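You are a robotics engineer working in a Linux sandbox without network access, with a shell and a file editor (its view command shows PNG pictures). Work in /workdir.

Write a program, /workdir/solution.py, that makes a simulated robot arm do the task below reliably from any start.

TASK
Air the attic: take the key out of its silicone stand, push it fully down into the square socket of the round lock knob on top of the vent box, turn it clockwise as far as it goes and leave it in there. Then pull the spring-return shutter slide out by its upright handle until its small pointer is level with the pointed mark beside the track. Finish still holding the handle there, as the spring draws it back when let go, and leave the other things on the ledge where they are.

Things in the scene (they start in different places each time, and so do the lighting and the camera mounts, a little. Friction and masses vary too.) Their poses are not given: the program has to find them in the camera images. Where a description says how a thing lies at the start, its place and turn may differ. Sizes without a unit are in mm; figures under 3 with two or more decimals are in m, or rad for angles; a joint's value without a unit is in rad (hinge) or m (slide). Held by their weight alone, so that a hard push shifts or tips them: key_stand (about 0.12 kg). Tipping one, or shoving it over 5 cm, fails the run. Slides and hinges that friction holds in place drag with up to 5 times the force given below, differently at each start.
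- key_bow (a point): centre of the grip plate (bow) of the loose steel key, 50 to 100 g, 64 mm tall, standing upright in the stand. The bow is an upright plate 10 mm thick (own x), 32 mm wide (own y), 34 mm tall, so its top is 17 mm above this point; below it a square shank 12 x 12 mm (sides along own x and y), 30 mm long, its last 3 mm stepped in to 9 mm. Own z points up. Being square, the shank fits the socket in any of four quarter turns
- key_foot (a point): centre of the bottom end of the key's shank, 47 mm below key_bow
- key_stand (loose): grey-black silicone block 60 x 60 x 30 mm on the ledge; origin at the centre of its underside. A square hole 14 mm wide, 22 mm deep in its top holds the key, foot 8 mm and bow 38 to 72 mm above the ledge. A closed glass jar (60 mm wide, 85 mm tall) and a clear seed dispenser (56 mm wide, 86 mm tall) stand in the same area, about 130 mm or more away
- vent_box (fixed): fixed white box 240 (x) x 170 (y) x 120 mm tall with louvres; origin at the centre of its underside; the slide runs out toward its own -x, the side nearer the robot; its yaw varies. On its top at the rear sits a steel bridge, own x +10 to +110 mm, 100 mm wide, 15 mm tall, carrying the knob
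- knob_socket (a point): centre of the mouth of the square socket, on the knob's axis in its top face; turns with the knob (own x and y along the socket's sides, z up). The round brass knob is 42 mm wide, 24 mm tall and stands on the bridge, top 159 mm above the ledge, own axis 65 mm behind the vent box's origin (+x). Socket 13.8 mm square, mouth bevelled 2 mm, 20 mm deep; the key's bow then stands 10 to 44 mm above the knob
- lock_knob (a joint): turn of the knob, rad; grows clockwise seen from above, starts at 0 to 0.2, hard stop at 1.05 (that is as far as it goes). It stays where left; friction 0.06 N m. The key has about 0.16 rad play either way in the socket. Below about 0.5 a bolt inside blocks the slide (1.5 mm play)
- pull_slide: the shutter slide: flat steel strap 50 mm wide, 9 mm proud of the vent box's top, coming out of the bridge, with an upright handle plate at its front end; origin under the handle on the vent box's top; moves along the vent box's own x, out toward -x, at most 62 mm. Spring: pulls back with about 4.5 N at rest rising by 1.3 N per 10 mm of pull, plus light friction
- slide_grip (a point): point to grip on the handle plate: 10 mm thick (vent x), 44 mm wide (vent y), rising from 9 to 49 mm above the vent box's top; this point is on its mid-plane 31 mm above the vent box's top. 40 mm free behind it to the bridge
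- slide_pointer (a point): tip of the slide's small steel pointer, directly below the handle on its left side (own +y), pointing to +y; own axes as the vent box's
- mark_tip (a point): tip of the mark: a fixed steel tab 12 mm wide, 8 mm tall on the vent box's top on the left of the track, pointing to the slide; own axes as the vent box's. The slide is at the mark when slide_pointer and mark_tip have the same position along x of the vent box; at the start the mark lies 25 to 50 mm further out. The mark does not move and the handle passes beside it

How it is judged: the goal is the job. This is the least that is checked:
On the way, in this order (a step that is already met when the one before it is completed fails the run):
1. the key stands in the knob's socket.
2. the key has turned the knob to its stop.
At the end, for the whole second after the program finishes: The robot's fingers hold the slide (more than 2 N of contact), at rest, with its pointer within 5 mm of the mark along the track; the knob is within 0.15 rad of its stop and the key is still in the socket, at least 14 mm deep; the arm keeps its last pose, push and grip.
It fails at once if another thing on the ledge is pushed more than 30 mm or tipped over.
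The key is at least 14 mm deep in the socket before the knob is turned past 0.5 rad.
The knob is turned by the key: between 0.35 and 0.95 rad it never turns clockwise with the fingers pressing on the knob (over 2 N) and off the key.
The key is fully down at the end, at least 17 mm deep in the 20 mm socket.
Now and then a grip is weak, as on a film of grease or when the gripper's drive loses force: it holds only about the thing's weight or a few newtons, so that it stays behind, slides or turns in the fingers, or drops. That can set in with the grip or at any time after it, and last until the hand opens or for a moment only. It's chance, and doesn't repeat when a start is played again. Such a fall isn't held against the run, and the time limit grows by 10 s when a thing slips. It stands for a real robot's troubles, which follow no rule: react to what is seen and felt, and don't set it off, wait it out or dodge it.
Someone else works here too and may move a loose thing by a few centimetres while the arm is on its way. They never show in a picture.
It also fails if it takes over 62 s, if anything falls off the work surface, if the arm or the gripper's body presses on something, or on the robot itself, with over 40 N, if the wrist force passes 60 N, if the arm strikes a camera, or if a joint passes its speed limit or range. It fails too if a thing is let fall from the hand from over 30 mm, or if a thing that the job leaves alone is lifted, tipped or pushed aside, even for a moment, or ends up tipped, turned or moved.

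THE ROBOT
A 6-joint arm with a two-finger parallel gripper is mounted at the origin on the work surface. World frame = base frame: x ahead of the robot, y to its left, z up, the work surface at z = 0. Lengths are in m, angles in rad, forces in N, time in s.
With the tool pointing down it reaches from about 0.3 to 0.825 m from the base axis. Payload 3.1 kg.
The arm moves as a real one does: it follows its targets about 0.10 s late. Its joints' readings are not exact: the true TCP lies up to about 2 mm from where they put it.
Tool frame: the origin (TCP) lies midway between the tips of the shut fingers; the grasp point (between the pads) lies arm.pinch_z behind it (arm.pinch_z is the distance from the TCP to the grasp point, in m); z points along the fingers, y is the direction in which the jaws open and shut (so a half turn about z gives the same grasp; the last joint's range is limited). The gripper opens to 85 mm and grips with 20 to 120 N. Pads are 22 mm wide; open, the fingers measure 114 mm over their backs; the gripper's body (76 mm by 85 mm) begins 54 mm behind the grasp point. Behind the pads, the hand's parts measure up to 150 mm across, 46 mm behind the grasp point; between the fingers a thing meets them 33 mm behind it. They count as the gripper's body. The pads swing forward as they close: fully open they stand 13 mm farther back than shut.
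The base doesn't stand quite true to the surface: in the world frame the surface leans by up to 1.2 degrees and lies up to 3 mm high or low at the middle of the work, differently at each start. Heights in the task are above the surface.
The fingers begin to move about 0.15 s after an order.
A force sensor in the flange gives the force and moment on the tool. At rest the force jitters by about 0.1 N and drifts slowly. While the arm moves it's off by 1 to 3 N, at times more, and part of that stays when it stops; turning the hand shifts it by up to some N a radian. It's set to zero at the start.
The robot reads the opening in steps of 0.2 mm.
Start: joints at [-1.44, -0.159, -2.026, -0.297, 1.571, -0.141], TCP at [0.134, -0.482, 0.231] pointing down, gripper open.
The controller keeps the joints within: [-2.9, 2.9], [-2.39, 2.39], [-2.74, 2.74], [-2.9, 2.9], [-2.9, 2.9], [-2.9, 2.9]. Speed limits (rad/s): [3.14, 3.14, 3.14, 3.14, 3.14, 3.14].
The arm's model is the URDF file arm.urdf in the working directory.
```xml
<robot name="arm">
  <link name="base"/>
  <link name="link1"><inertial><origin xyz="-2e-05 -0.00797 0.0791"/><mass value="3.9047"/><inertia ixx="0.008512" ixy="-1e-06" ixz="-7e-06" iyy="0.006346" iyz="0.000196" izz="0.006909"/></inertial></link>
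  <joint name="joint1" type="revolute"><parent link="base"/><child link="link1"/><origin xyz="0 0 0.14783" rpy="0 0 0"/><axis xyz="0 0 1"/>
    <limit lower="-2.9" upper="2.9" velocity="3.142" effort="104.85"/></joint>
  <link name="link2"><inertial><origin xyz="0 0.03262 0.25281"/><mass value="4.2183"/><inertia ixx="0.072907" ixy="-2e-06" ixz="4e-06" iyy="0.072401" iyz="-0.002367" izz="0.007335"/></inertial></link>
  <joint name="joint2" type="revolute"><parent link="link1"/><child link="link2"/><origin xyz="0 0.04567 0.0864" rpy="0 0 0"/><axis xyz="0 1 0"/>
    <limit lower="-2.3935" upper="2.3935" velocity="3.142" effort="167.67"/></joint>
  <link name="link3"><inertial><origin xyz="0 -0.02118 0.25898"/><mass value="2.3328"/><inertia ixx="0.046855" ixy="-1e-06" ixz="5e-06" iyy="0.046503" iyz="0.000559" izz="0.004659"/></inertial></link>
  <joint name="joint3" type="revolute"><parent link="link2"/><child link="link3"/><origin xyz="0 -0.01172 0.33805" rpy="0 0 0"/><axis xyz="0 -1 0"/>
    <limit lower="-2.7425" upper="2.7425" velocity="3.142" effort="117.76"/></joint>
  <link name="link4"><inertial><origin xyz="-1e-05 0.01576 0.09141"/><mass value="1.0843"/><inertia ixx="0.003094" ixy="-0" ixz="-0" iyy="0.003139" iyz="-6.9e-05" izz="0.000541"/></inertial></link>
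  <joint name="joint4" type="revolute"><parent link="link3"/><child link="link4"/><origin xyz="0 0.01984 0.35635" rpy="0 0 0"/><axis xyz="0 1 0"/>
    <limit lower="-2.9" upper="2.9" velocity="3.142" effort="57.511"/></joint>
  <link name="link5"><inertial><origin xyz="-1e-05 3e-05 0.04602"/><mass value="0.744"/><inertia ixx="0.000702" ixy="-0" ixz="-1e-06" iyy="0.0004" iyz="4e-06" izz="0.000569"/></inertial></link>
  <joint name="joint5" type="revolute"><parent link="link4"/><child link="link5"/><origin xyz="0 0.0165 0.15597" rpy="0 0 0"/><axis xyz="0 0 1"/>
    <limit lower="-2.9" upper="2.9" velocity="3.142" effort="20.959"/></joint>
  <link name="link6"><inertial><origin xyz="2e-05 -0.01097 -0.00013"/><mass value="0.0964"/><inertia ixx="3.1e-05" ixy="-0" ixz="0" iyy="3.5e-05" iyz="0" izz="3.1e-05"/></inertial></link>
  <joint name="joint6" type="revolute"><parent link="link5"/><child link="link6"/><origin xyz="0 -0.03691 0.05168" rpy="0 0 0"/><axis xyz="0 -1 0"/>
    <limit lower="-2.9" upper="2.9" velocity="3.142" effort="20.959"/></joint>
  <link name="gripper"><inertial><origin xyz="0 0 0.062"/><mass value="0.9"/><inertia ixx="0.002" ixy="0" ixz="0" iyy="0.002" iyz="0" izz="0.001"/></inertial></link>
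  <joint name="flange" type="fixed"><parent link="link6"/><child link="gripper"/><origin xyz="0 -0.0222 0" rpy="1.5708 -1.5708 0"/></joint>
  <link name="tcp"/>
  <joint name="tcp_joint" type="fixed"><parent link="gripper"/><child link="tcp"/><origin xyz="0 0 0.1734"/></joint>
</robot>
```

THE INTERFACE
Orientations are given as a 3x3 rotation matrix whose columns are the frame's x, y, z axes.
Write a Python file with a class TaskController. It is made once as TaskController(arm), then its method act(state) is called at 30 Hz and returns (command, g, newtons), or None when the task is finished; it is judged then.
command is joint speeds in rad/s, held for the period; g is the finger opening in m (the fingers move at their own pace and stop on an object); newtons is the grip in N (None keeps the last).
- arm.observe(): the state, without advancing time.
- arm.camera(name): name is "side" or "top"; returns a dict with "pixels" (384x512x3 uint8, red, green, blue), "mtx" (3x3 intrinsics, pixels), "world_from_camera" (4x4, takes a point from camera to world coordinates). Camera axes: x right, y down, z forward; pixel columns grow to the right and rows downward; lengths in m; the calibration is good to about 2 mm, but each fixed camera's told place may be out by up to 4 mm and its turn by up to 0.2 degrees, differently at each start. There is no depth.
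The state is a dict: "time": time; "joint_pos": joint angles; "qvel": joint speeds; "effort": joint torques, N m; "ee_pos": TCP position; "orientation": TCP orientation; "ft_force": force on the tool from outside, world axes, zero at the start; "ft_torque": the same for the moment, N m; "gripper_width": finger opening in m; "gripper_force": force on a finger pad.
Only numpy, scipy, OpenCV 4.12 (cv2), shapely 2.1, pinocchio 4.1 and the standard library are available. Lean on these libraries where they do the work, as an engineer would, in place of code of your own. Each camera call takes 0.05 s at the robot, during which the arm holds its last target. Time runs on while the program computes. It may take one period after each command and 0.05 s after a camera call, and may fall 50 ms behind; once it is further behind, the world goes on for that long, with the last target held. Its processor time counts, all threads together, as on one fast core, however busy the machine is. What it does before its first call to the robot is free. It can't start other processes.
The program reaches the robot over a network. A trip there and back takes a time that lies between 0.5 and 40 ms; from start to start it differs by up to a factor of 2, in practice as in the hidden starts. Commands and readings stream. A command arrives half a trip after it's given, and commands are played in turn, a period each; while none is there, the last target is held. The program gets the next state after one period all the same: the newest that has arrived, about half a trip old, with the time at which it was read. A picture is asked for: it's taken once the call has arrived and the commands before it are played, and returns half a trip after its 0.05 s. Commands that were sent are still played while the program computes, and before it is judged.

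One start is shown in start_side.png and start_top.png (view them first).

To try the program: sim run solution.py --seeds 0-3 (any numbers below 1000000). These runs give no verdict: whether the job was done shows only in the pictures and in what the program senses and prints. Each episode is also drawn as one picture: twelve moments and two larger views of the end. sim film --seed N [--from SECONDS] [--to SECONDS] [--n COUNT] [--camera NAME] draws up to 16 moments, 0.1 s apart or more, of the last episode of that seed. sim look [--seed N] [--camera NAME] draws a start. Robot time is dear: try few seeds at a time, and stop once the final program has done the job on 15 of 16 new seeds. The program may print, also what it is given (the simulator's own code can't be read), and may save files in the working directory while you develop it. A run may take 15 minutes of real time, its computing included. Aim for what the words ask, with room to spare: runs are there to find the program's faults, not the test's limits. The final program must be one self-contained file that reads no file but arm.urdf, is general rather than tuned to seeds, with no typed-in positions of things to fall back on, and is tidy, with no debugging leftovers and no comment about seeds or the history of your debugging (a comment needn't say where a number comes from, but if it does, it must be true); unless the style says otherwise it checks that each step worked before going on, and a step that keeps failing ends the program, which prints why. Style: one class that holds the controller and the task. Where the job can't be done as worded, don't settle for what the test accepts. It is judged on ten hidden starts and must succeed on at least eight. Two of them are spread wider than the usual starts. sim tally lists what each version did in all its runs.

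View /workdir/start_side.png

View /workdir/start_top.png

```bash
cd /workdir; ls -la; sim --help; nproc; python -V
```

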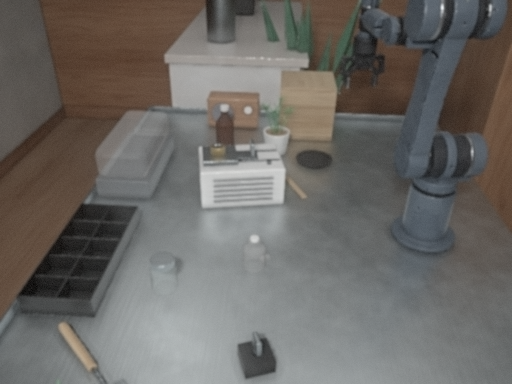

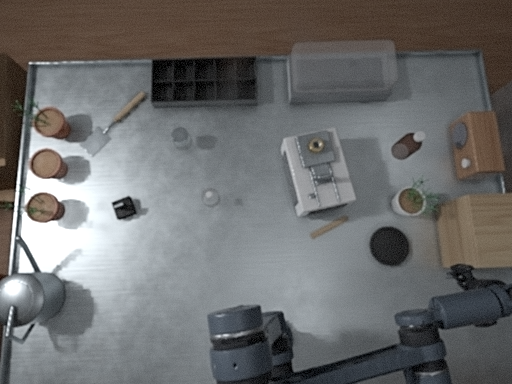

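```text
total 544
drwxr-xr-x  3 agent agent   4096 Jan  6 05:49 .
drwxr-xr-x 23 root  root    4096 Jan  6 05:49 ..
-rw-r--r--  1 agent agent   3044 Jan  1  1970 arm.urdf
drwxr-xr-x  2 agent agent   4096 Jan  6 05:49 pics
-rw-r--r--  1 agent agent 243414 Jan  1  1970 start_side.png
-rw-r--r--  1 agent agent 292319 Jan  1  1970 start_top.png
usage: sim [-h] {run,look,film,tally} ...

positional arguments:
  {run,look,film,tally}

options:
  -h, --help            show this help message and exit
4
Python 3.13.15
```

```bash
cd /workdir; for c in run look film tally; do sim $c --help; done; ls pics; python -c "import matplotlib; print(matplotlib.__version__)"; pip list 2>/dev/null
```

```bash
cd /workdir; python -c "
import cv2,numpy as np
s=cv2.imread('start_side.png');t=cv2.imread('start_top.png')
def c(i,x,y,r,k):return cv2.resize(i[y-r:y+r,x-r:x+r],None,fx=k,fy=k,interpolation=cv2.INTER_CUBIC)
cv2.imwrite('/tmp/a.png',np.vstack([np.hstack([c(s,242,170,55,6),c(t,318,172,55,6)]),np.hstack([c(s,257,354,30,11),c(t,124,208,30,11)])]))"
```

View /tmp/a.png

```text
usage: sim run [-h] [--seeds SEEDS] [--film] program

positional arguments:
  program

options:
  -h, --help     show this help message and exit
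  --seeds SEEDS
  --film
usage: sim look [-h] [--seed SEED] [--camera CAMERA]

options:
  -h, --help       show this help message and exit
  --seed SEED
  --camera CAMERA
usage: sim film [-h] [--seed SEED] [--from START] [--to STOP] [--n N]
                [--camera CAMERA]

options:
  -h, --help       show this help message and exit
  --seed SEED
  --from START
  --to STOP
  --n N
  --camera CAMERA
usage: sim tally [-h] [program]

positional arguments:
  program

options:
  -h, --help  show this help message and exit
Traceback (most recent call last):
  File "<string>", line 1, in <module>
    import matplotlib; print(matplotlib.__version__)
    ^^^^^^^^^^^^^^^^^
ModuleNotFoundError: No module named 'matplotlib'
```

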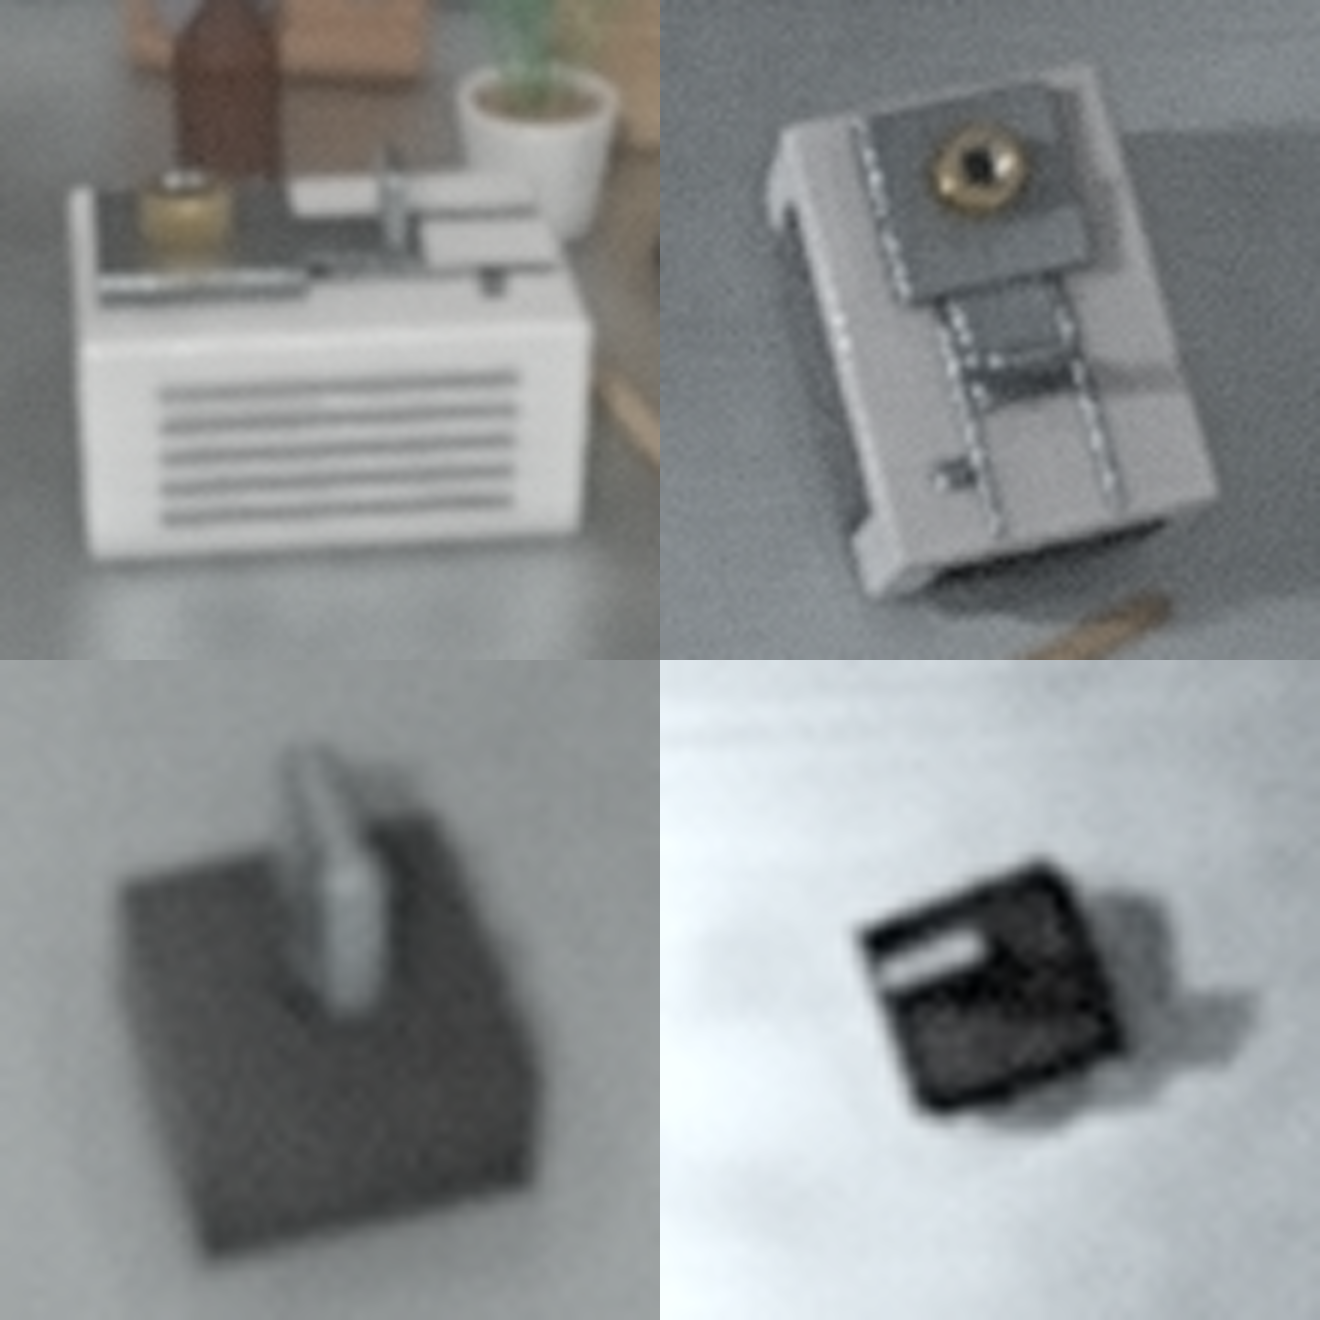

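```bash
cd /workdir; mkdir -p data; cat > cap.py <<'E'
import numpy as np, pickle, time, os
class TaskController:
    def __init__(s, arm):
        s.arm=arm
        print([a for a in dir(arm) if not a.startswith('_')], arm.pinch_z)
    def act(s, st):
        d={'side':[], 'top':[]}
        for i in range(4):
            for n in d: d[n].append(s.arm.camera(n))
        print(st, s.arm.observe()['time'])
        for n in d: print(d[n][0]['mtx'], d[n][0]['world_from_camera'], list(d[n][0]))
        pickle.dump(d, open('data/c%d.pkl'%time.time_ns(),'wb'))
        return None
E
time sim run cap.py --seeds 0-1; ls data pics
```

```text
seed 0: ran (1.71 s)
  peaks (forces smoothed over 0.04 s; joint_speed as a share of its limit): {'wrist_N': 0.06, 'joint_speed': 0.0}
  printed:
    ['PlanningError', 'camera', 'observe', 'pinch_z'] 0.0187
    {'time': 0.0, 'joint_pos': array([-1.43874545, -0.15849703, -2.03288035, -0.28929156,  1.57406584,
           -0.14101606]), 'qvel': array([ 0.00063469, -0.00154878, -0.00202456, -0.00065271, -0.00202847,
           -0.00022907]), 'effort': array([-5.20127635e-02, -2.31761776e+01,  1.82450648e+01, -4.43635981e+00,
           -4.85431472e-03,  7.04136584e-03]), 'ee_pos': array([ 0.13508079, -0.47737374,  0.22606033]), 'orientation': array([[ 0.26967281, -0.96295105,  0.00135887],
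           [-0.96285464, -0.2696252 ,  0.0146009 ],
           [-0.01369357, -0.00524586, -0.99989248]]), 'ft_force': array([0., 0., 0.]), 'ft_torque': array([-3.45594302e-05, -4.86262224e-04,  2.94145076e-04]), 'gripper_force': 0.0, 'gripper_width': 0.08547} 0.4083
    [[459.11156376   0.         251.24651321]
     [  0.         459.11156376 202.15879627]
     [  0.           0.           1.        ]] [[-0.99591984 -0.06125252  0.06627069  0.40782987]
     [-0.08887379  0.53832804 -0.83803602  1.0089283 ]
     [ 0.01565645 -0.84050642 -0.54157532  0.73713561]
     [ 0.          0.          0.          1.        ]] ['pixels', 'mtx', 'world_from_camera']
    [[382.19716895   0.         247.84289951]
     [  0.         382.19716895 186.15338671]
     [  0.           0.           1.        ]] [[-0.02340531 -0.97603027  0.21637261  0.23382715]
     [-0.99963913  0.02570268  0.00780935  0.03841776]
     [-0.01318351 -0.21611175 -0.97627963  1.23239853]
     [ 0.          0.          0.          1.        ]] ['pixels', 'mtx', 'world_from_camera']
seed 1: ran (1.71 s)
  peaks (forces smoothed over 0.04 s; joint_speed as a share of its limit): {'wrist_N': 0.05, 'joint_speed': 0.0}
  printed:
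    ['PlanningError', 'camera', 'observe', 'pinch_z'] 0.0187
    {'time': 0.0, 'joint_pos': array([-1.44460915, -0.1585207 , -2.02644626, -0.28909604,  1.56891287,
           -0.14099582]), 'qvel': array([-0.00207742, -0.00011557, -0.00022441,  0.0002911 ,  0.00233211,
            0.00145686]), 'effort': array([ 2.70206699e-01, -2.34854470e+01,  2.76233147e+01, -4.59550018e+00,
            2.80903027e-02,  1.67601235e-02]), 'ee_pos': array([ 0.13136047, -0.48043473,  0.22954044]), 'orientation': array([[ 2.64010904e-01, -9.64515397e-01, -2.87946170e-03],
           [-9.64484684e-01, -2.64025580e-01,  7.73218625e-03],
           [-8.21806424e-03,  7.35815231e-04, -9.99965960e-01]]), 'ft_force': array([0., 0., 0.]), 'ft_torque': array([0.00563606, 0.00375715, 0.00212373]), 'gripper_force': 0.0, 'gripper_width': 0.08547} 0.4083
    [[459.11156376   0.         251.24651321]
     [  0.         459.11156376 202.15879627]
     [  0.           0.           1.        ]] [[-0.99803474 -0.03176593  0.05401462  0.41931141]
     [-0.06261527  0.53919394 -0.83985071  1.03242085]
     [-0.00244572 -0.84158233 -0.54012332  0.7378238 ]
     [ 0.          0.          0.          1.        ]] ['pixels', 'mtx', 'world_from_camera']
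    [[382.19716895   0.         247.84289951]
     [  0.         382.19716895 186.15338671]
     [  0.           0.           1.        ]] [[-0.03948106 -0.97732838  0.20801561  0.23915259]
     [-0.99919813  0.04000248 -0.00170105  0.06333018]
     [-0.00665865 -0.20791597 -0.97812403  1.25639203]
     [ 0.          0.          0.          1.        ]] ['pixels', 'mtx', 'world_from_camera']
2 run
data:
c1799214626841281214.pkl
c1799214627088592800.pkl

pics:

real	0m4.712s
user	0m0.024s
sys	0m0.016s
```

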